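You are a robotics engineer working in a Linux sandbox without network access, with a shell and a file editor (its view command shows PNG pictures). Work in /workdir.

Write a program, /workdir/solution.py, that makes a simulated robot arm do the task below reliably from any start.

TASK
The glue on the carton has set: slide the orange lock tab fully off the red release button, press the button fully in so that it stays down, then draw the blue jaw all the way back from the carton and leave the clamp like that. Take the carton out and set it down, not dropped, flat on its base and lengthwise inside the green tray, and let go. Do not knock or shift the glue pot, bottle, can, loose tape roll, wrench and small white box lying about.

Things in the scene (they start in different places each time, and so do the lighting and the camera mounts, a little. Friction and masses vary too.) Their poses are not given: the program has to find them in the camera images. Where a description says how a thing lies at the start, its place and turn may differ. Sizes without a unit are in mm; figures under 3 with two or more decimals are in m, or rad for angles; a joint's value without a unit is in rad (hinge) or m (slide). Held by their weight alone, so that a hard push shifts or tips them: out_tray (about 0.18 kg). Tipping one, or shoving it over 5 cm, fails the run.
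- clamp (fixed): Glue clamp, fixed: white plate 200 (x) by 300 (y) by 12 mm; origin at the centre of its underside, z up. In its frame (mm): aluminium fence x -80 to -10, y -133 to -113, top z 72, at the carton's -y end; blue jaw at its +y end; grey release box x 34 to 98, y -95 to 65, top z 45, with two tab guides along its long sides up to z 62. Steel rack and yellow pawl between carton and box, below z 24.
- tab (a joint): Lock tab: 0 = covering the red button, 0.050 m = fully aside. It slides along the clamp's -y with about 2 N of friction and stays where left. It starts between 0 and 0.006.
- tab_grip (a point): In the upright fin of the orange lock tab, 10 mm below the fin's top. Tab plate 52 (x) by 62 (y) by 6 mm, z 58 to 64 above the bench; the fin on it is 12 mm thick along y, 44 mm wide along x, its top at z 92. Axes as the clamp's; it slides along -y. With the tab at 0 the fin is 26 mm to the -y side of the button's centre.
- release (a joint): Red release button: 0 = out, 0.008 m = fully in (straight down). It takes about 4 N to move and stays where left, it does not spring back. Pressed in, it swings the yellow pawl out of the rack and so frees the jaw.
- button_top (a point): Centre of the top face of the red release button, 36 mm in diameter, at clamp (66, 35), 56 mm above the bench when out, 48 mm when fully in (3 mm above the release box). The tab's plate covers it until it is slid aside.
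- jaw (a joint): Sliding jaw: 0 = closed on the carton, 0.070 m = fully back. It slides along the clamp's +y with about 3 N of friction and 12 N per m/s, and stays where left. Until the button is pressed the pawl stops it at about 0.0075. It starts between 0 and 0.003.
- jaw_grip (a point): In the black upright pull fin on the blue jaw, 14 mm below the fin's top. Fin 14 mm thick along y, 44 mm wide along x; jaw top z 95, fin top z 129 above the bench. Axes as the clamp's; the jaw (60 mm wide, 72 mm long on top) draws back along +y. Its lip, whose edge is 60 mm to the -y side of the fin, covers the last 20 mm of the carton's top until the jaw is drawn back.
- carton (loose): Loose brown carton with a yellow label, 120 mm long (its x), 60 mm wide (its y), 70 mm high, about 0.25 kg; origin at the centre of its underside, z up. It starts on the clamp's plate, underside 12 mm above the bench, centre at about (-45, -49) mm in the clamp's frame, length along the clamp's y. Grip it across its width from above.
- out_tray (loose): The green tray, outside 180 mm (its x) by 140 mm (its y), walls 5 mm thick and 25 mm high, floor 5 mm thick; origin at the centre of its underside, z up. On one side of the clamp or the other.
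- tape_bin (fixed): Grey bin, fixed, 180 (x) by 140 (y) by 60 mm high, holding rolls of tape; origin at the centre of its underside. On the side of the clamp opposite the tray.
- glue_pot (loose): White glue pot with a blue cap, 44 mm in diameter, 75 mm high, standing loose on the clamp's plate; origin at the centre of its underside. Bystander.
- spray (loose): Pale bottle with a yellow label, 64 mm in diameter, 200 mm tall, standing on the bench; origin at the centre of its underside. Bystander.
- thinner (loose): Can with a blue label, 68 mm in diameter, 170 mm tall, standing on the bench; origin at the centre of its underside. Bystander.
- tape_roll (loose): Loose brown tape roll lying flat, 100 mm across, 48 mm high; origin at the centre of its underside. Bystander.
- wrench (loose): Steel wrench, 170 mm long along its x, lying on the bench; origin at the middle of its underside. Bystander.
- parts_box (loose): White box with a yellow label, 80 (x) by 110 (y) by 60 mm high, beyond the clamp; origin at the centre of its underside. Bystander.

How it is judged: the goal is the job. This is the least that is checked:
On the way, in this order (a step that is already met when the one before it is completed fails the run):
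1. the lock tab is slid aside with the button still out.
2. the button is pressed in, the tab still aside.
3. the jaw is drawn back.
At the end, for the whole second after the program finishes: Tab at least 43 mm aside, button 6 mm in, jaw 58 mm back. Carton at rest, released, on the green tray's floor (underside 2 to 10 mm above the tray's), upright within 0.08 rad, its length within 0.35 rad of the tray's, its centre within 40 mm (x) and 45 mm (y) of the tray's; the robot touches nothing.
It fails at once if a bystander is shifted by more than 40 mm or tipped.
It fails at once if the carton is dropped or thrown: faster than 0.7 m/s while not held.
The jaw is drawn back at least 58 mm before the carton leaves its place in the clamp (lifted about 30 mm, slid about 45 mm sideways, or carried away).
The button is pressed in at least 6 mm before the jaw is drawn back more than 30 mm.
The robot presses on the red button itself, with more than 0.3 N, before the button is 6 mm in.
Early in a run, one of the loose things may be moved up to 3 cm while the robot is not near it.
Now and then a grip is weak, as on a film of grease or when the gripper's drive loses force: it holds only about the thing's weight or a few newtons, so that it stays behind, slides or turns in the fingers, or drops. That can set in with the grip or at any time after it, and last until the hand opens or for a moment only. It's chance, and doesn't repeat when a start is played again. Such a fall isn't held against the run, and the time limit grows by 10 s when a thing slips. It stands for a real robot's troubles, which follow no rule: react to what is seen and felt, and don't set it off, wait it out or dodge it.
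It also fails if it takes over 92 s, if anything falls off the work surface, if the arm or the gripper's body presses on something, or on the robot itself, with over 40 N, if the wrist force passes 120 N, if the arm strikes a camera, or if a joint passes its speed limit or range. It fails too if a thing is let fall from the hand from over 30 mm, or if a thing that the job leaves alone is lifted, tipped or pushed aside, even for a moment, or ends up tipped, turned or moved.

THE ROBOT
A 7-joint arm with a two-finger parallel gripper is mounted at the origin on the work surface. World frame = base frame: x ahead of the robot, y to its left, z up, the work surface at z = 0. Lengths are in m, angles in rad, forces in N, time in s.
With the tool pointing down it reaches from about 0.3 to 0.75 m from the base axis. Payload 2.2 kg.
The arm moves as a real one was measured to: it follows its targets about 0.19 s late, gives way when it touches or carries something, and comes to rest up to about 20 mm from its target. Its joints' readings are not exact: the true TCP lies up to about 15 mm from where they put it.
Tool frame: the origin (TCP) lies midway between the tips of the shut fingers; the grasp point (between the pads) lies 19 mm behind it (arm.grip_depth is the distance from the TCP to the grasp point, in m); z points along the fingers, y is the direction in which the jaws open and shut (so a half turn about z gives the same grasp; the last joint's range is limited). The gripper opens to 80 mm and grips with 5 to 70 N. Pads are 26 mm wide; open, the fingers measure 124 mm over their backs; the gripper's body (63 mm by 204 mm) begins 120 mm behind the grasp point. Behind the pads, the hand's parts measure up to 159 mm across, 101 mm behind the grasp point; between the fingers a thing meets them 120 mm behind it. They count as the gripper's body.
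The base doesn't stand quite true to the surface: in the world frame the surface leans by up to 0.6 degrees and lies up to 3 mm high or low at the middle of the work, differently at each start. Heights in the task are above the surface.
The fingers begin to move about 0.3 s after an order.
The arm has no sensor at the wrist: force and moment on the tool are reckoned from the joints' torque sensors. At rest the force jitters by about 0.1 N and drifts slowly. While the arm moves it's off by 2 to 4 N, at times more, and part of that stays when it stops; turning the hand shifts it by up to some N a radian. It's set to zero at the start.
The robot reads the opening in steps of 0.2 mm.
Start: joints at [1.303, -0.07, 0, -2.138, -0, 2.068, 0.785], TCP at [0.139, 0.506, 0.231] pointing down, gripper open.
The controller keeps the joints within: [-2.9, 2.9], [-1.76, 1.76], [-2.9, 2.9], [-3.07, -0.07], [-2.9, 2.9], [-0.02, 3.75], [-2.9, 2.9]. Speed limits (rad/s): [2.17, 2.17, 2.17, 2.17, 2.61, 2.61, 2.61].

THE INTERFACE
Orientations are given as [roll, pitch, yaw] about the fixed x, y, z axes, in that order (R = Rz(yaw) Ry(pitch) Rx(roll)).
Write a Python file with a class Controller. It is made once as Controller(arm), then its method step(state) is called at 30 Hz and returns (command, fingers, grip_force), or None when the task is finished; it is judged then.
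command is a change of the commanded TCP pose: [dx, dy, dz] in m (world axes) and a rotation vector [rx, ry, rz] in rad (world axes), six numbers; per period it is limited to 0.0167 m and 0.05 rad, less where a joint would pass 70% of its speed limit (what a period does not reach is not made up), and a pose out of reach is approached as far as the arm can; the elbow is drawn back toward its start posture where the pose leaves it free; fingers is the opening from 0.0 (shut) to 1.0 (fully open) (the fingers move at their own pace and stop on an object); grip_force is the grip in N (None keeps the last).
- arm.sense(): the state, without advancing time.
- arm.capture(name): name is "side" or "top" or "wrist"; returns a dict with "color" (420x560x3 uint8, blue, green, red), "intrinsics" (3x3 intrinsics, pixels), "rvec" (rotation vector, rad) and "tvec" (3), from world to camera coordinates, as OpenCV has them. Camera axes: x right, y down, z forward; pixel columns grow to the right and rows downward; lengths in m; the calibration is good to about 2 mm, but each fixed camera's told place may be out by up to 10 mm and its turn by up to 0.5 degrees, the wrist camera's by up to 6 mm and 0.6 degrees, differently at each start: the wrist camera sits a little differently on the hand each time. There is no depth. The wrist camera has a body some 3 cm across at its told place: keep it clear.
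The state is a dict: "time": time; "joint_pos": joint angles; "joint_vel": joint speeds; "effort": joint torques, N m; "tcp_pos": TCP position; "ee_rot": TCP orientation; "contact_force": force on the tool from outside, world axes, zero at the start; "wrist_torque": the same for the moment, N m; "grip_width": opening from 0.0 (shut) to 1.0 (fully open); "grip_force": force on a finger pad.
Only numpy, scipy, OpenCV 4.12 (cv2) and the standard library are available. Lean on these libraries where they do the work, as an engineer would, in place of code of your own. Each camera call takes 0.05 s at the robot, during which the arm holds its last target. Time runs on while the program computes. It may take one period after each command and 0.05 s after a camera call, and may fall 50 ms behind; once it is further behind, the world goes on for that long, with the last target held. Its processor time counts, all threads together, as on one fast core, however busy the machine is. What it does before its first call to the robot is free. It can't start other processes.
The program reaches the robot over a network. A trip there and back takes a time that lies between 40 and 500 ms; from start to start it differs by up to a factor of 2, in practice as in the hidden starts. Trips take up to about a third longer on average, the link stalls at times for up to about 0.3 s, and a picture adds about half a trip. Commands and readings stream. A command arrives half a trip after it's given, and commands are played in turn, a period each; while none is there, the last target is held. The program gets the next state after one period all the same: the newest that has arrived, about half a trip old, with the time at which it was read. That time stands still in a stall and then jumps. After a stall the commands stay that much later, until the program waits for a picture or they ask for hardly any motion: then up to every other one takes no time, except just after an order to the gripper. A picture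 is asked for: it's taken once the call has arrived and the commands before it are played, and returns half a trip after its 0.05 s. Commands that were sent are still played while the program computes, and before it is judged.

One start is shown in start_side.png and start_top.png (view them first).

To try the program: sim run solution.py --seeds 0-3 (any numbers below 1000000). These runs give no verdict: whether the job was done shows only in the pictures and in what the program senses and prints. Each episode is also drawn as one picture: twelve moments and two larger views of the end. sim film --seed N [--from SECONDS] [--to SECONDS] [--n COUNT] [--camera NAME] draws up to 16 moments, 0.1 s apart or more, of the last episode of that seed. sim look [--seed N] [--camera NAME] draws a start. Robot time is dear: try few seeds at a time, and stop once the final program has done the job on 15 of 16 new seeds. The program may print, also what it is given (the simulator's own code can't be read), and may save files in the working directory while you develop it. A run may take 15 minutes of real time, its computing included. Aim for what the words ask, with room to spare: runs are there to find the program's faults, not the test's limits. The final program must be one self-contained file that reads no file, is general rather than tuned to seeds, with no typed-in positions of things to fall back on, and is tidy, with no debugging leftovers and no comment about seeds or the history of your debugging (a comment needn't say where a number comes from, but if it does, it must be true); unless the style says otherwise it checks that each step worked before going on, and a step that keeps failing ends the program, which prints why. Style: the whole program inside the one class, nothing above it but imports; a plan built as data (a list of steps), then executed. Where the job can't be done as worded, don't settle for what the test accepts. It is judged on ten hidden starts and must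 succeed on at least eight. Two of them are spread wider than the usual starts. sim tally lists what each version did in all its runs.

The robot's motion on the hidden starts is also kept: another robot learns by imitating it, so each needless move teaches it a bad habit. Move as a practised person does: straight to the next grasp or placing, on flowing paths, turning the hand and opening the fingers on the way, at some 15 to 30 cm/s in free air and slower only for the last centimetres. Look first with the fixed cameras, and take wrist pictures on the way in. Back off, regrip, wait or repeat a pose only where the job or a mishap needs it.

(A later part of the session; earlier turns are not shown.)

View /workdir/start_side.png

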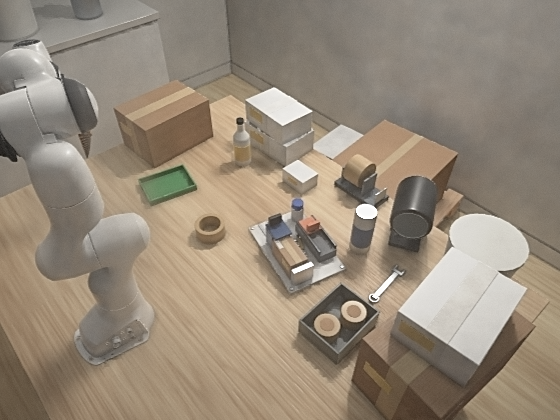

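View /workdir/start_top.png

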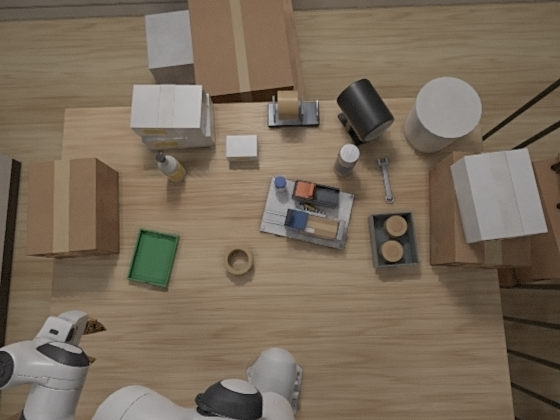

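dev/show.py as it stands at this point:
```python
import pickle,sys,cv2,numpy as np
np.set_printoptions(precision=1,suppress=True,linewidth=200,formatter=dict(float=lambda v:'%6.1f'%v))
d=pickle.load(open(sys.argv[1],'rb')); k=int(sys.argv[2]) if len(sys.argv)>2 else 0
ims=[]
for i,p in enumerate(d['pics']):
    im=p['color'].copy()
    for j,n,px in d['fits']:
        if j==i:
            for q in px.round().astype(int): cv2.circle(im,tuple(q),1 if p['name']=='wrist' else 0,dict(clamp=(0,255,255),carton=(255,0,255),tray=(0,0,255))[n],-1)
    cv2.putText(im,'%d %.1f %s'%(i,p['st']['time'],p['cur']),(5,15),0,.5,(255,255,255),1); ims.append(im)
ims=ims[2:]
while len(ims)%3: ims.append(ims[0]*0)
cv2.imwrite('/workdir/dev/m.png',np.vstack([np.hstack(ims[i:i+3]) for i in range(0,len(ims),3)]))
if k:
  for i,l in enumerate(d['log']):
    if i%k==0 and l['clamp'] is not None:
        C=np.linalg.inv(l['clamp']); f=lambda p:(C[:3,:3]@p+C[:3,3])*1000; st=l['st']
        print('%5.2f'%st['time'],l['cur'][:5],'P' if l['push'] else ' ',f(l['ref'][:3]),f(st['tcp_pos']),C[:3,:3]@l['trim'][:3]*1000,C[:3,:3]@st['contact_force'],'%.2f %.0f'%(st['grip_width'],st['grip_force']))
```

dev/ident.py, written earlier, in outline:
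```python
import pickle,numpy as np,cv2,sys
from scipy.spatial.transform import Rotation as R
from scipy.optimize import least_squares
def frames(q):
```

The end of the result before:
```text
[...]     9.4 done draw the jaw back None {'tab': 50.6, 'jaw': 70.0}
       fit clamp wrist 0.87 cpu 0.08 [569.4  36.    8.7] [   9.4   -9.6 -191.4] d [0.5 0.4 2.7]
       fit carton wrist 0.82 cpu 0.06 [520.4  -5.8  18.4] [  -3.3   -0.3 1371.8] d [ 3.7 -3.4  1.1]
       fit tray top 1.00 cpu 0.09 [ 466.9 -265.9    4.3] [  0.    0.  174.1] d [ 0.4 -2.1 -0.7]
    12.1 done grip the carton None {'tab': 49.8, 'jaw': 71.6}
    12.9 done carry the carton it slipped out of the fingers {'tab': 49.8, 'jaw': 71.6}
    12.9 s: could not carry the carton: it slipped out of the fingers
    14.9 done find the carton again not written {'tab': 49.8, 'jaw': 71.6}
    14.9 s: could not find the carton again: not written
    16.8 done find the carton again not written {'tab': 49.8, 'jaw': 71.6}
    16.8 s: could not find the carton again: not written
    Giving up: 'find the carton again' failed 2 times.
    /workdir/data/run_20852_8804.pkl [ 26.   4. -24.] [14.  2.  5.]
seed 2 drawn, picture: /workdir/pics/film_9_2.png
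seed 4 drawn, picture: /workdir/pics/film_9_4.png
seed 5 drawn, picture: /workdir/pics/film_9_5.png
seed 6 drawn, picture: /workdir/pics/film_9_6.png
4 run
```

```bash
cd /workdir; python3 dev/show.py data/run_20852_8806.pkl 3 | sed -n 22,135p
```

View /workdir/dev/m.png

```text
 2.88 slide   [  19.0   91.3  189.6] [   9.1   98.2  192.4] [  -0.0    0.1   -1.6] [   0.9   -2.1   -0.3] 1.00 0
 2.98 slide   [  26.4   82.9  179.0] [  14.0   92.9  186.1] [   0.4    0.1   -0.9] [   2.1   -1.7   -0.7] 1.00 0
 3.08 slide   [  33.5   75.6  167.5] [  15.9   94.1  183.7] [   0.9   -0.1   -0.0] [  -0.8    0.9   -0.6] 1.00 0
 3.17 slide   [  40.9   69.1  155.5] [  18.3   92.6  177.2] [   1.4   -0.7    0.9] [  -0.0   -0.8    2.3] 1.00 0
 3.27 slide   [  48.4   62.8  143.3] [  18.1   83.8  161.7] [   2.4   -1.5    1.9] [  -1.8   -0.4   -0.2] 0.99 0
 3.38 slide   [  55.9   56.5  131.2] [  21.5   73.1  144.7] [   3.3   -2.2    2.8] [  -1.0   -1.4   -1.2] 0.89 0
 3.48 slide   [  62.0   51.3  119.4] [  28.0   63.4  130.4] [   4.3   -2.5    3.7] [   0.4   -0.6   -1.9] 0.76 0
 3.58 slide   [  65.2   48.2  108.3] [  35.8   54.8  118.6] [   5.3   -2.5    4.7] [  -0.4   -1.0    0.8] 0.64 0
 3.67 slide   [  66.0   47.1   97.7] [  43.9   47.1  108.2] [   6.2   -2.4    5.5] [  -0.3   -0.5   -0.1] 0.52 0
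 3.77 slide   [  66.0   46.5   87.8] [  50.9   40.5   98.3] [   7.1   -2.0    5.9] [  -0.1   -2.2   -0.1] 0.39 0
 3.88 slide   [  66.0   45.3   80.6] [  55.6   36.0   88.8] [   8.0   -1.0    5.9] [  -0.8   -1.3    0.8] 0.27 0
 3.98 slide   [  66.0   41.3   77.5] [  57.4   34.1   81.6] [   8.8    0.0    5.3] [  -0.9   -1.7    1.1] 0.14 0
 4.08 slide   [  66.0   34.0   77.0] [  58.5   35.1   75.8] [   9.7    0.4    5.2] [  -0.2   -0.5    0.2] 0.03 0
 4.17 slide   [  66.0   25.2   77.0] [  59.1   36.7   69.5] [  10.7    0.4    5.9] [  -0.9   -1.1    0.6] 0.01 0
 4.28 slide   [  66.0   16.4   77.0] [  60.1   37.3   66.3] [  11.6    0.3    6.9] [  -9.1   -2.5   11.8] 0.01 6
 4.38 slide   [  66.0    7.5   77.0] [  63.7   36.5   68.9] [  12.2    0.2    7.8] [  -0.8   -0.8    0.0] 0.01 0
 4.47 slide   [  66.0   -1.4   77.0] [  70.2   31.9   71.7] [  11.9    0.3    8.7] [  -0.9    0.8   -0.3] 0.01 0
 4.58 slide P [  66.0  -10.3   77.0] [  75.3   23.5   75.6] [  11.3    0.3    9.0] [  -0.9    0.9    0.1] 0.01 1
 4.67 slide P [  66.0  -19.2   77.0] [  76.6   15.9   77.9] [  11.0    0.3    9.0] [  -0.3    1.8   -1.1] 0.01 1
 4.78 slide P [  66.0  -27.9   77.0] [  76.8    8.4   79.3] [  11.0    0.3    9.0] [  -0.1    1.6   -1.6] 0.01 1
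 4.88 slide P [  66.0  -35.3   77.0] [  76.8    0.2   80.3] [  11.0    0.3    9.0] [  -1.1    1.4   -1.9] 0.01 1
 4.97 slide P [  66.0  -40.7   77.0] [  76.8   -8.4   80.8] [  11.0    0.3    9.0] [  -1.0    2.5   -1.7] 0.01 1
 5.08 slide P [  66.0  -44.9   77.0] [  76.8  -17.0   81.1] [  11.0    0.3    9.0] [  -0.4    2.6   -1.5] 0.01 1
 5.51 press   [  76.9  -21.6   75.6] [  76.7  -21.6   76.0] [  11.1    0.1    8.9] [   1.6    8.5   -3.5] 0.01 5
 5.61 press   [  76.5  -19.4   75.7] [  76.7  -21.6   76.0] [  11.1    0.1    8.8] [   1.5    8.4   -4.0] 0.01 5
 5.71 press   [  75.2  -12.7   76.1] [  76.8  -20.9   76.2] [  11.1    0.1    8.8] [   0.5    1.1   -2.2] 0.01 2
 5.81 press   [  73.3   -2.1   76.7] [  79.8  -20.3   79.0] [  10.9    0.1    8.5] [  -1.3   -3.1   -0.8] 0.01 0
 5.91 press   [  71.1    9.6   77.4] [  83.8  -19.0   83.3] [  10.0    0.0    7.6] [  -0.7   -1.3   -0.8] 0.01 0
 6.01 press   [  68.9   21.2   78.0] [  85.2  -14.0   87.3] [   9.1   -0.1    6.7] [  -1.3   -1.0   -0.9] 0.01 0
 6.11 press   [  67.2   30.7   77.4] [  85.6   -4.0   92.5] [   8.1   -0.2    5.7] [  -1.4   -2.2   -0.8] 0.01 0
 6.21 press   [  66.2   35.8   74.3] [  86.1    9.2   98.4] [   7.2   -0.4    4.8] [  -0.7   -0.9   -0.1] 0.01 0
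 6.31 press   [  66.0   37.0   69.0] [  83.0   21.8  100.1] [   6.2   -0.5    3.9] [  -0.2   -0.9    1.0] 0.01 0
 6.41 press   [  66.0   37.0   63.0] [  77.5   31.3   94.5] [   5.3   -0.9    3.0] [  -1.0    0.0    1.3] 0.01 0
 6.51 press   [  66.0   37.0   57.0] [  72.1   36.3   82.9] [   4.4   -1.5    2.0] [   0.6    0.5    0.4] 0.01 0
 6.61 press   [  66.0   37.0   51.0] [  66.7   36.6   69.0] [   4.1   -1.6    1.9] [  -0.8   -0.5   -1.6] 0.01 0
 6.71 press P [  66.0   37.0   45.0] [  61.5   34.1   54.7] [   4.3   -1.5    1.9] [   0.8   -1.0   -0.6] 0.01 0
 6.81 draw    [  61.1   34.0   45.7] [  61.1   34.0   45.6] [   4.3   -1.5    1.9] [  -4.8   -1.8   20.5] 0.01 12
 6.91 draw    [  61.2   33.9   47.3] [  61.4   33.9   45.9] [   4.2   -1.5    1.9] [  -2.7   -0.2   10.7] 0.01 6
 7.01 draw    [  61.7   33.7   54.6] [  61.5   34.0   45.7] [   4.2   -1.5    1.9] [  -5.8   -0.6   14.6] 0.01 8
 7.11 draw    [  62.2   33.2   68.0] [  61.5   34.0   46.2] [   4.1   -1.5    1.9] [  -2.8    0.2    7.2] 0.01 4
 7.21 draw    [  59.4   31.7   82.0] [  61.9   33.9   47.6] [   4.0   -1.5    1.9] [  -1.3   -1.2   -1.3] 0.01 0
 7.31 draw    [  51.2   28.6   92.9] [  65.8   34.1   55.1] [   3.6   -1.5    1.9] [  -2.4   -1.5   -3.2] 0.01 0
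 7.41 draw    [  39.5   24.5  101.5] [  74.5   36.7   73.1] [   2.7   -1.9    1.8] [   0.4    0.1   -0.2] 0.01 0
 7.51 draw    [  27.1   20.4  109.3] [  73.9   34.6   88.8] [   1.8   -2.3    1.1] [   0.8    0.6    0.0] 0.01 0
 7.61 draw    [  13.6   17.3  114.6] [  62.3   28.0   96.7] [   0.9   -2.3    0.1] [  -0.1   -0.8   -0.1] 0.01 0
 7.71 draw    [  -1.5   15.6  115.9] [  47.6   21.0  101.9] [   0.1   -1.7   -0.5] [  -0.9   -1.8   -0.4] 0.01 0
 7.81 draw    [ -17.7   14.9  114.7] [  32.3   15.5  107.0] [  -0.3   -0.8   -0.7] [   0.0   -0.4   -1.6] 0.01 0
 7.91 draw    [ -32.4   15.4  113.2] [  16.3   11.5  110.7] [  -0.4    0.1   -0.3] [  -0.2   -2.0    1.4] 0.01 0
 8.01 draw    [ -41.7   19.4  112.2] [  -1.1    9.7  110.9] [  -0.4    1.0    0.3] [   0.8   -1.0    1.0] 0.01 0
 8.11 draw    [ -44.8   27.3  111.7] [ -18.9    9.9  108.6] [  -0.5    1.9    1.2] [  -0.1    0.1    0.4] 0.01 0
 8.21 draw    [ -45.0   37.0  111.5] [ -34.3   12.5  106.1] [  -0.5    2.4    2.1] [  -0.5   -1.5   -0.7] 0.01 0
 8.31 draw    [ -45.0   46.9  111.2] [ -43.7   18.1  105.6] [  -0.4    2.8    3.1] [  -0.4   -1.2   -0.4] 0.01 0
 8.41 draw    [ -45.0   56.8  111.0] [ -45.8   25.6  106.6] [  -0.2    2.9    3.9] [   1.5   -0.8   -0.9] 0.01 0
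 8.51 draw    [ -45.0   66.6  110.8] [ -45.7   34.0  108.8] [  -0.0    2.9    4.4] [   1.1   -2.7   -1.0] 0.01 1
 8.61 draw  P [ -45.0   76.5  110.6] [ -45.8   40.0  109.1] [   0.0    3.0    4.6] [  -0.2   -5.9    0.6] 0.01 2
 8.71 draw  P [ -45.0   86.4  110.3] [ -45.9   46.8  109.2] [   0.0    3.0    4.6] [   0.6   -5.8   -0.4] 0.01 2
 8.81 draw  P [ -45.0   96.3  110.1] [ -45.8   55.2  109.3] [   0.0    3.0    4.6] [  -0.5   -6.1    0.0] 0.01 2
 8.91 draw  P [ -45.0  105.9  109.9] [ -45.8   64.8  109.5] [   0.0    3.0    4.6] [  -0.5   -6.8   -1.4] 0.01 2
 9.01 draw  P [ -45.0  114.0  109.7] [ -45.7   75.0  109.7] [   0.0    3.0    4.6] [  -1.0   -5.9    0.0] 0.01 2
 9.11 draw  P [ -45.0  119.7  109.6] [ -45.7   85.2  109.8] [   0.0    3.0    4.6] [   0.5   -4.3    0.4] 0.01 2
 9.21 draw  P [ -45.0  123.9  109.5] [ -45.7   95.0  109.9] [   0.0    3.0    4.6] [   0.2   -5.3    0.7] 0.01 2
 9.31 grip    [ -45.8  103.3  110.0] [ -45.8  103.3  110.0] [   0.0    3.0    4.6] [   0.3  -17.7    5.4] 0.01 9
 9.41 grip    [ -45.7  101.7  110.2] [ -45.7  102.9  110.1] [  -0.0    3.0    4.6] [  -0.7  -10.3    2.9] 0.01 4
 9.51 grip    [ -45.7   95.0  110.7] [ -45.8  102.8  110.1] [  -0.0    3.0    4.6] [  -0.8  -10.6    3.5] 0.01 5
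 9.61 grip    [ -45.6   82.2  111.8] [ -45.6  102.0  110.0] [  -0.0    3.0    4.6] [  -0.2   -1.9    1.1] 0.01 0
 9.71 grip    [ -45.5   66.7  113.1] [ -46.3  101.3  109.4] [  -0.0    3.0    4.7] [   0.9   -0.0    0.8] 0.01 0
 9.81 grip    [ -45.4   51.0  114.3] [ -47.1   97.7  109.0] [   0.2    3.0    4.9] [  -0.1    2.1   -0.1] 0.07 0
 9.91 grip    [ -45.3   35.3  115.6] [ -46.6   88.8  110.2] [   0.3    3.0    5.0] [   0.6   -0.1   -0.3] 0.19 0
10.01 grip    [ -45.2   19.6  116.9] [ -46.3   74.1  112.5] [   0.5    3.0    5.1] [   0.8   -0.8   -0.2] 0.31 0
10.11 grip    [ -45.1    3.9  118.2] [ -45.6   56.4  115.2] [   0.5    2.9    5.0] [   1.5   -0.0   -0.6] 0.44 0
10.21 grip    [ -45.0  -11.8  119.5] [ -45.2   38.6  117.6] [   0.5    2.9    4.7] [   0.3   -0.7    0.5] 0.56 0
10.31 grip    [ -44.9  -27.3  120.8] [ -45.3   22.2  119.6] [   0.5    2.9    4.3] [   1.4   -1.3    0.5] 0.69 0
10.41 grip    [ -44.8  -40.1  121.9] [ -45.6    6.8  121.1] [   0.6    2.8    3.8] [  -0.6   -0.2   -0.2] 0.81 0
10.51 grip    [ -46.8  -44.7  125.8] [ -48.1   -6.1  124.9] [   0.6    2.9    3.3] [   0.4    0.9   -0.5] 0.94 0
10.88 grip    [ -46.9  -46.4  125.0] [ -47.7  -43.4  128.0] [   0.7    2.9    3.0] [   0.1   -0.9    1.1] 1.00 0
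10.97 grip    [ -47.3  -46.8  120.7] [ -47.9  -43.5  128.0] [   0.9    2.8    2.7] [   0.1   -0.4    0.8] 1.00 0
11.07 grip    [ -48.0  -47.5  112.7] [ -48.1  -43.5  127.6] [   1.1    2.8    2.4] [   0.8   -0.3    1.0] 1.00 0
11.18 grip    [ -48.7  -48.2  102.9] [ -50.6  -44.2  125.4] [   1.5    2.8    2.2] [   1.1   -0.4    0.9] 1.00 0
11.28 grip    [ -49.0  -48.6   92.9] [ -56.8  -45.9  117.3] [   2.4    2.5    2.1] [   0.7   -0.2    1.3] 1.00 0
11.38 grip    [ -49.1  -48.8   82.9] [ -62.3  -48.1  103.5] [   3.3    2.4    2.0] [  -0.5   -0.2    0.6] 1.00 0
11.47 grip    [ -49.1  -48.9   72.8] [ -64.5  -50.0   89.1] [   4.3    2.4    2.0] [  -0.5   -0.7    0.5] 1.00 0
11.57 grip    [ -49.1  -49.0   62.8] [ -60.8  -50.2   80.0] [   5.2    2.6    2.0] [  -0.7   -4.1   18.9] 1.00 10
11.68 grip    [ -49.1  -49.2   53.8] [ -55.1  -50.4   79.8] [   6.1    2.8    2.0] [  -0.4   -1.0   12.4] 1.00 6
11.78 grip    [ -49.1  -49.2   48.0] [ -49.2  -50.0   78.1] [   6.5    3.0    2.0] [  -0.0   -2.9   13.3] 1.00 7
11.88 grip    [ -49.1  -49.3   46.2] [ -41.7  -49.8   75.2] [   5.8    3.2    2.0] [   3.7   -3.7   16.2] 1.00 8
11.97 grip    [ -49.1  -49.3   46.0] [ -39.6  -49.7   67.5] [   4.9    3.3    1.8] [   2.4   -0.5    6.1] 1.00 1
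12.07 carry   [ -49.1  -49.3   46.1] [ -41.9  -49.1   61.4] [   3.9    3.4    1.6] [  -2.4   -3.1   21.1] 0.94 29
12.38 carry   [ -49.1  -49.2   47.7] [ -41.2  -48.8   63.1] [   3.0    3.3    0.6] [  -3.0   -4.0   21.8] 0.89 36
12.48 carry   [ -49.1  -49.1   54.5] [ -41.2  -48.8   63.1] [   2.0    3.3   -0.3] [  -3.0   -3.9   21.5] 0.89 36
12.58 carry   [ -49.1  -49.0   67.5] [ -41.2  -48.8   63.2] [   1.1    3.3   -0.6] [  -2.4   -4.1   19.4] 0.89 35
12.68 carry   [ -49.1  -48.7   83.2] [ -41.1  -48.6   65.1] [   0.2    3.3   -0.6] [  -1.8   -4.8   15.1] 0.84 34
12.78 carry   [ -49.0  -48.5   99.2] [ -36.6  -47.5   76.2] [  -0.8    3.2   -0.6] [  -1.3   -2.0    5.6] 0.61 8
12.88 find    [ -48.9  -48.2  115.1] [ -31.9  -44.5   88.3] [  -1.7    2.8   -0.6] [   0.8   -1.1   -0.8] 0.37 0
12.98 find    [ -48.1  -47.9  131.0] [ -30.1  -41.7   99.3] [  -2.6    2.1   -0.6] [   0.3   -0.7   -0.4] 0.12 0
13.08 find    [ -46.2  -47.4  146.8] [ -30.3  -40.0  112.3] [  -3.4    1.1   -0.5] [   0.5   -0.3   -1.4] 0.01 0
13.18 find    [ -43.7  -46.8  162.5] [ -30.9  -39.4  127.8] [  -4.3    0.1   -0.3] [   0.9   -0.5   -1.3] 0.01 0
13.28 find    [ -41.0  -46.2  178.2] [ -31.1  -39.4  145.0] [  -5.2   -0.9    0.0] [   1.0   -1.3   -1.0] 0.04 0
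13.38 find    [ -38.3  -45.6  193.6] [ -30.8  -39.8  162.6] [  -6.1   -1.9    0.3] [  -0.3   -1.0   -0.8] 0.15 0
13.48 find    [ -36.1  -45.1  206.4] [ -30.0  -40.6  179.7] [  -6.9   -2.8    0.6] [   0.5   -1.1   -1.5] 0.27 0
13.58 find    [ -35.0  -44.8  213.1] [ -29.0  -41.3  196.2] [  -7.8   -3.4    0.9] [   0.6   -0.7    0.4] 0.40 0
13.68 find    [ -34.7  -44.7  214.7] [ -28.3  -42.0  211.7] [  -8.8   -3.9    1.1] [   0.5   -1.4    0.3] 0.52 0
13.78 find    [ -34.7  -44.7  214.7] [ -29.1  -42.9  223.9] [  -9.6   -4.2    0.4] [   1.8    0.4    0.5] 0.65 0
13.88 find    [ -34.7  -44.7  214.7] [ -31.4  -44.0  230.0] [ -10.3   -4.3   -0.5] [   0.9   -1.4    1.6] 0.77 0
13.98 find    [ -34.7  -44.7  214.7] [ -33.8  -45.0  230.5] [ -10.5   -4.3   -1.5] [   0.4   -1.1    1.5] 0.89 0
14.08 find    [ -34.7  -44.7  214.7] [ -35.2  -45.8  230.1] [ -10.5   -4.2   -2.4] [   0.8   -1.5    0.3] 0.98 0
14.18 find    [ -34.7  -44.7  214.7] [ -35.5  -46.1  229.9] [ -10.4   -4.0   -3.3] [   0.4   -0.7    0.4] 1.00 0
14.28 find    [ -34.7  -44.7  214.7] [ -35.5  -46.3  229.9] [ -10.3   -3.7   -4.3] [   0.9   -0.7   -0.1] 1.00 0
14.38 find    [ -34.7  -44.7  214.7] [ -35.7  -46.4  229.7] [ -10.1   -3.4   -5.2] [   0.5   -0.4   -0.1] 1.00 0
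14.48 find    [ -34.7  -44.7  214.7] [ -36.2  -46.6  229.1] [  -9.9   -3.2   -6.2] [   0.5   -0.8   -0.2] 1.00 0
15.20 find    [ -34.8  -44.8  214.7] [ -39.0  -47.1  226.0] [  -9.5   -2.8   -7.1] [  -0.6   -0.8    1.7] 1.00 0
15.30 find    [ -35.7  -45.4  214.7] [ -39.0  -47.2  225.9] [  -8.9   -2.5   -8.1] [  -0.7   -1.0    1.9] 1.00 0
15.40 find    [ -37.2  -46.4  214.8] [ -39.1  -47.2  225.8] [  -8.6   -2.3   -9.0] [  -0.4   -1.0    1.9] 1.00 0
15.50 find    [ -38.1  -47.1  214.8] [ -41.0  -47.7  223.7] [  -8.2   -2.3   -9.9] [   0.6   -1.4    1.9] 1.00 0
15.60 find    [ -38.3  -47.1  214.8] [ -47.1  -49.6  216.7] [  -7.4   -2.0  -10.6] [   0.6   -0.0    0.4] 1.00 0
```

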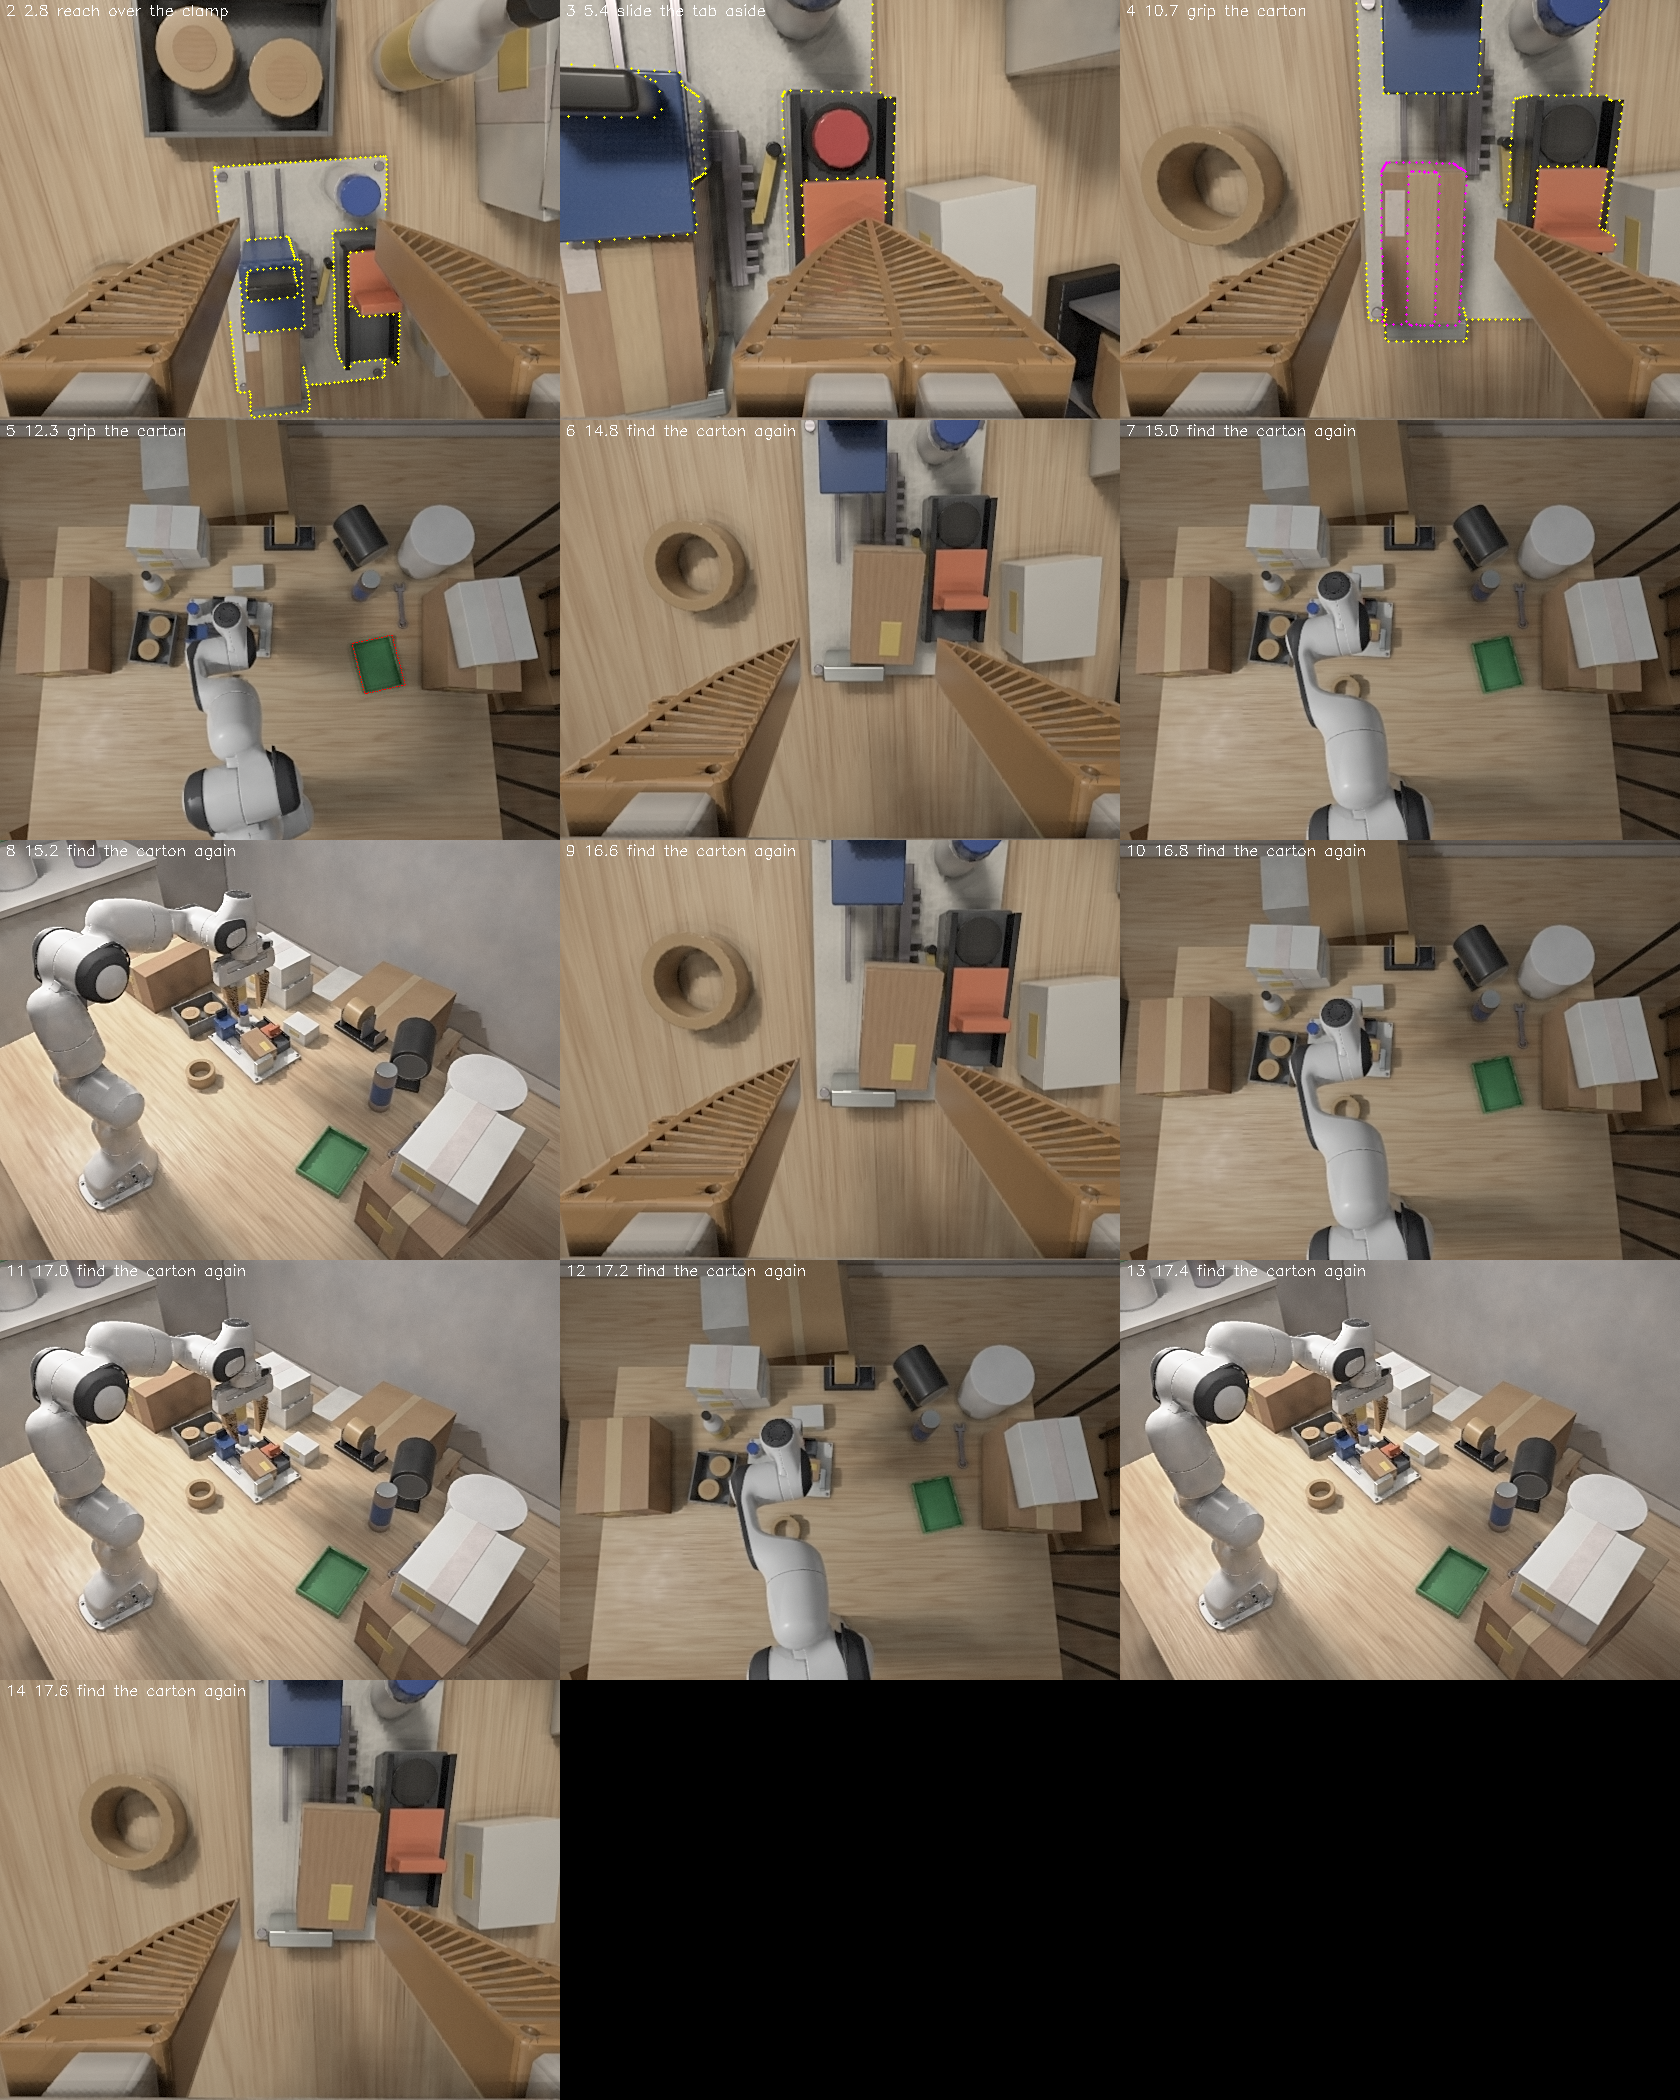

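```bash
cd /workdir/dev; cat > id3.py <<'E'
import ident as I,numpy as np,sys,pickle,glob,cv2
I.G=1
D={}
for f in sorted(glob.glob('../data/run_*'))+sorted(glob.glob('../data/ex_*')):
    t,Q,M,F,_=I.load(f); tt=t.copy(); tt[:-1]=np.maximum(t[:-1],t[1:]-1/30); D[f]=(t,tt,Q,M,F)
pickle.dump(D,open('ids.pkl','wb'))
rows=[]
from scipy.ndimage import gaussian_filter1d as gf
for f,(t,tt,Q,M,F) in D.items():
    row=[]
    for j in (1,3,4,5,6):
        g=np.arange(t[0],t[-1],1/30); qc=np.interp(g,tt+.12,Q[:,j]); qm=np.interp(g,t,M[:,j]); v=gf(np.gradient(qm)*30,1); a=gf(np.gradient(v)*30,1)
        ok=np.interp(g,t,np.linalg.norm(F,axis=1))<4
        im=np.full((260,380,3),255,np.uint8); cv2.line(im,(0,130),(380,130),(180,)*3); cv2.line(im,(190,0),(190,260),(180,)*3)
        for k in (-2,-1,1,2): cv2.line(im,(0,130+k*40),(380,130+k*40),(230,)*3)
        for x,y in zip(v[ok],(qc-qm-.012*a-.18*v)[ok]): cv2.circle(im,(int(190+x*400),int(130-y*2000)),1,(200,0,0),-1)
        cv2.putText(im,f[-14:-4]+' j%d'%(j+1),(3,12),0,.45,(0,0,0)); row.append(im)
    rows.append(np.hstack(row))
cv2.imwrite('m.png',np.vstack(rows))
E
python3 id3.py
```

View /workdir/dev/m.png

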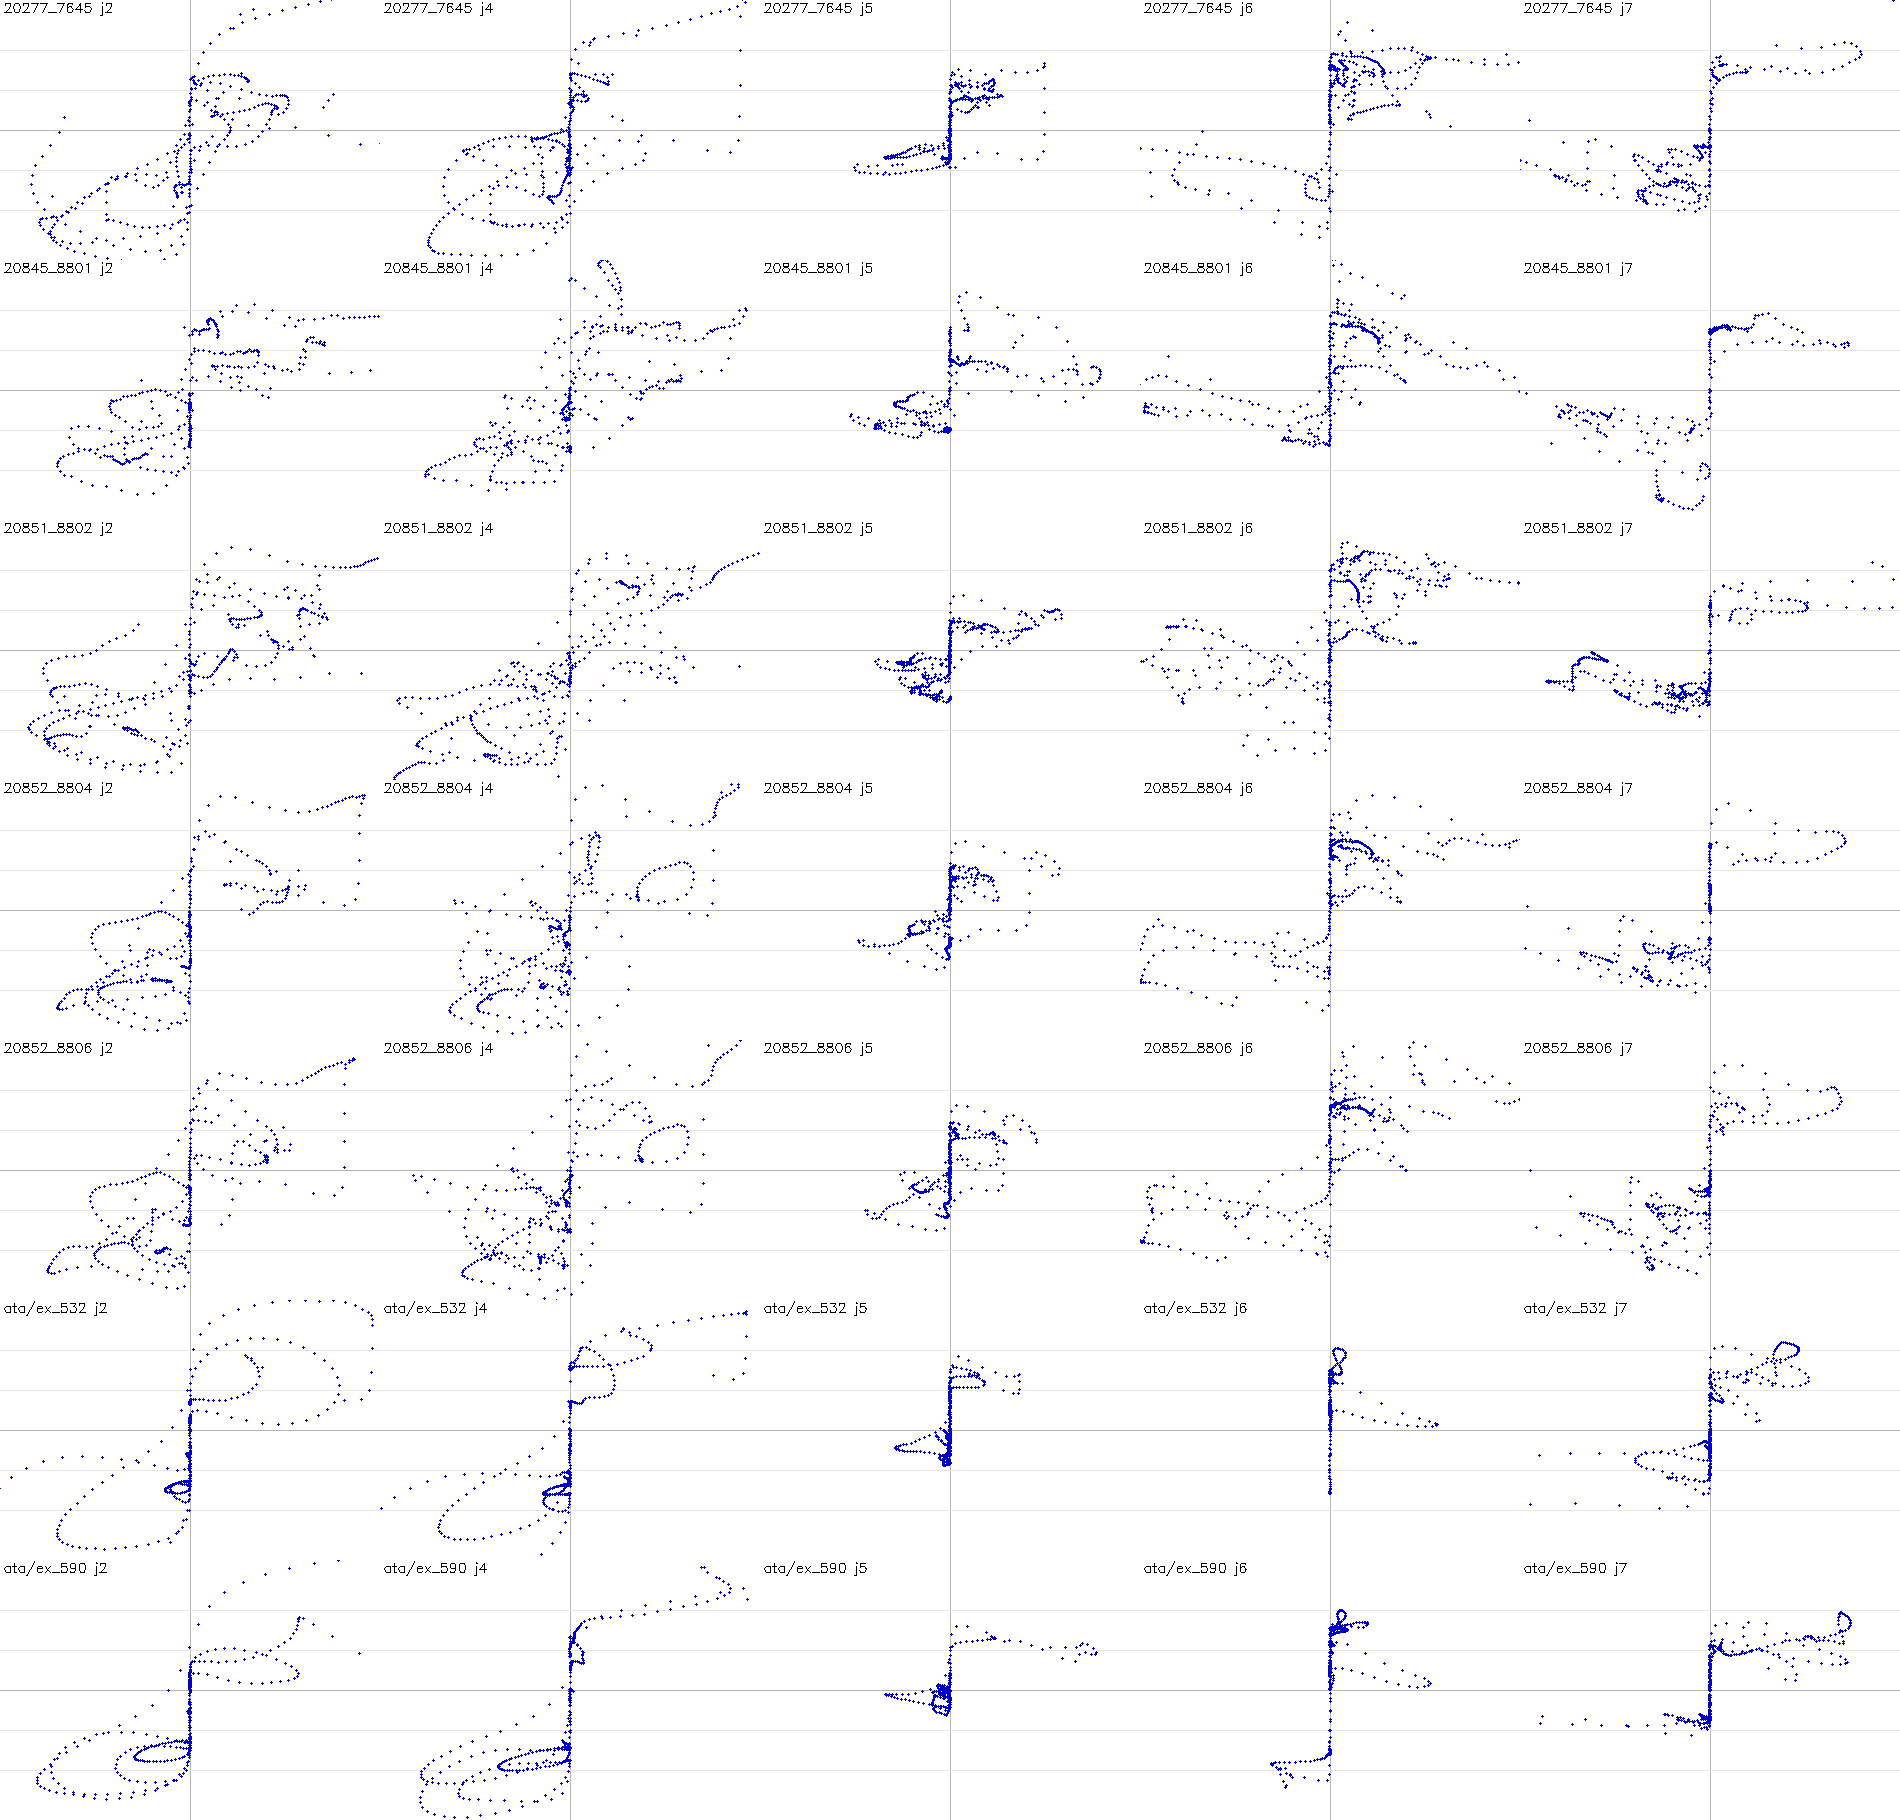

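```bash
cd /workdir/dev; cat > id4.py <<'E'
import ident as I,numpy as np,pickle,cv2
from scipy.ndimage import gaussian_filter1d as gf
from scipy.optimize import least_squares
from scipy.spatial.transform import Rotation as R
D=pickle.load(open('ids.pkl','rb'))
tool=np.eye(4); tool[2,3]=.3123
def prep(f,trip):
    t,tt,Q,M,F=D[f]; g=np.arange(t[0],t[-1],1/30); ip=lambda t,A:np.array([np.interp(g,t,a) for a in A.T]).T
    qc=ip(tt+trip,Q); qm=ip(t,M); v=gf(np.gradient(qm,axis=0)*30,.7,axis=0); a=gf(np.gradient(v,axis=0)*30,1,axis=0)
    gap=np.interp(g,t[1:],np.diff(t))>.04; gap=np.convolve(gap,np.ones(13),'same')>0
    ok=(np.convolve(np.linalg.norm(ip(t,F),axis=1)>4,np.ones(7),'same')==0)&~gap
    return (qc-qm)[ok],v[ok],a[ok],qm[ok]
def jac(q):
    F=I.frames(q); p=(F[-1]@tool)[:3,3]; return np.array([np.r_[np.cross(f[:3,2],p-f[:3,3]),f[:3,2]] for f in F]).T,F[-1][:3,2]
Kq=np.array([40,30,50,25,35,25,10.]);Dq=np.array([4,6,5,5,3,2,1.])
for trip in (.08,.12,.16):
    P=[prep(f,trip) for f in D]; e,v,a,q=[np.vstack(x) for x in zip(*P)]; JZ=[jac(x) for x in q]; J=np.array([j for j,_ in JZ]); Z=np.array([z for _,z in JZ])
    def parts(x):
        Jl=J[:,:3]+x[4]*np.cross(Z[:,:,None],J[:,3:],axis=1); Jr=J[:,3:]; A=Jl.transpose(0,2,1)@Jl; B=Jr.transpose(0,2,1)@Jr
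        K=np.diag(Kq)+x[0]*A+x[1]*B; Dm=np.diag(Dq*x[5:12])+x[2]*A+x[3]*B; Mm=np.diag(x[12:19])+x[19]*A
        return np.einsum('nij,nj->ni',K,e)-np.einsum('nij,nj->ni',Dm,v)-np.einsum('nij,nj->ni',Mm,a)
    def res(x):
        r=parts(x)-x[27:34]; f=x[20:27]; mv=np.abs(v)>.015
        return (np.where(mv,r-f*np.sign(v),np.sign(r)*np.maximum(np.abs(r)-f,0))/np.sqrt(1+x[0]/400+x[1]/15)).ravel()
    x0=np.r_[400,15,37,2,.2,np.ones(7),np.ones(7)*.2,2,np.ones(7)*.5,np.zeros(7)]
    s=least_squares(res,x0,loss='soft_l1',f_scale=.1,x_scale=np.abs(x0)+.1); x=s.x
    print(trip,s.cost,'Kx,Dx,back',x[:5],'\n Dq',Dq*x[5:12],'\n M',x[12:20],'\n f',x[20:27],'\n off',x[27:34])
    if trip==.12:
        r=parts(x); row=[]; np.save('model.npy',x)
        for j in range(8):
            im=np.full((400,450,3),255,np.uint8); cv2.line(im,(0,200),(450,200),(180,)*3)
            if j<7:
              for p,y in zip(v[:,j],r[:,j]): cv2.circle(im,(int(225+p*450),int(200-y*80)),1,(200,0,0),-1)
            row.append(im)
        cv2.imwrite('m.png',np.vstack([np.hstack(row[:4]),np.hstack(row[4:])]))
E
python3 id4.py
```

View /workdir/dev/m.png

```text
0.08 111.41968182380678 Kx,Dx,back [-31.1805   9.1838 -15.395    2.2486   0.1078] 
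 Dq [11.851   7.6747 12.6342  6.9187  5.9376  4.487   1.9845] 
 M [ 1.194   1.161   0.7223  0.9063  0.6968  0.5521  0.3107 -0.592 ] 
 f [0.1817 0.7874 0.3438 0.5477 0.7537 0.9243 0.4062] 
 off [ 0.2022 -0.2208 -0.258  -0.034  -0.0044  0.1121  0.0398]
0.12 93.54120976632619 Kx,Dx,back [-14.4013   9.8046 -11.1754   2.0002   0.123 ] 
 Dq [10.3122  6.9126 10.866   6.2751  4.863   3.806   1.6185] 
 M [0.9096 0.932  0.3693 0.6824 0.4751 0.4196 0.2043 0.0071] 
 f [0.1748 0.7628 0.3232 0.5276 0.7492 0.9093 0.4116] 
 off [ 0.2002 -0.2764 -0.2503 -0.0222 -0.0046  0.1188  0.0353]
0.16 84.2662683082212 Kx,Dx,back [ 1.8232 10.334  -8.1431  1.6981  0.1368] 
 Dq [8.7362 6.093  8.9643 5.573  3.6579 3.023  1.2477] 
 M [0.6452 0.7194 0.0588 0.465  0.2451 0.2843 0.1177 0.4116] 
 f [0.1635 0.7319 0.306  0.5157 0.7497 0.8963 0.4166] 
 off [ 0.1928 -0.3345 -0.2404 -0.0026  0.0011  0.1265  0.0307]
/workdir/dev/id4.py:24: RuntimeWarning: invalid value encountered in sqrt
  return (np.where(mv,r-f*np.sign(v),np.sign(r)*np.maximum(np.abs(r)-f,0))/np.sqrt(1+x[0]/400+x[1]/15)).ravel()
```

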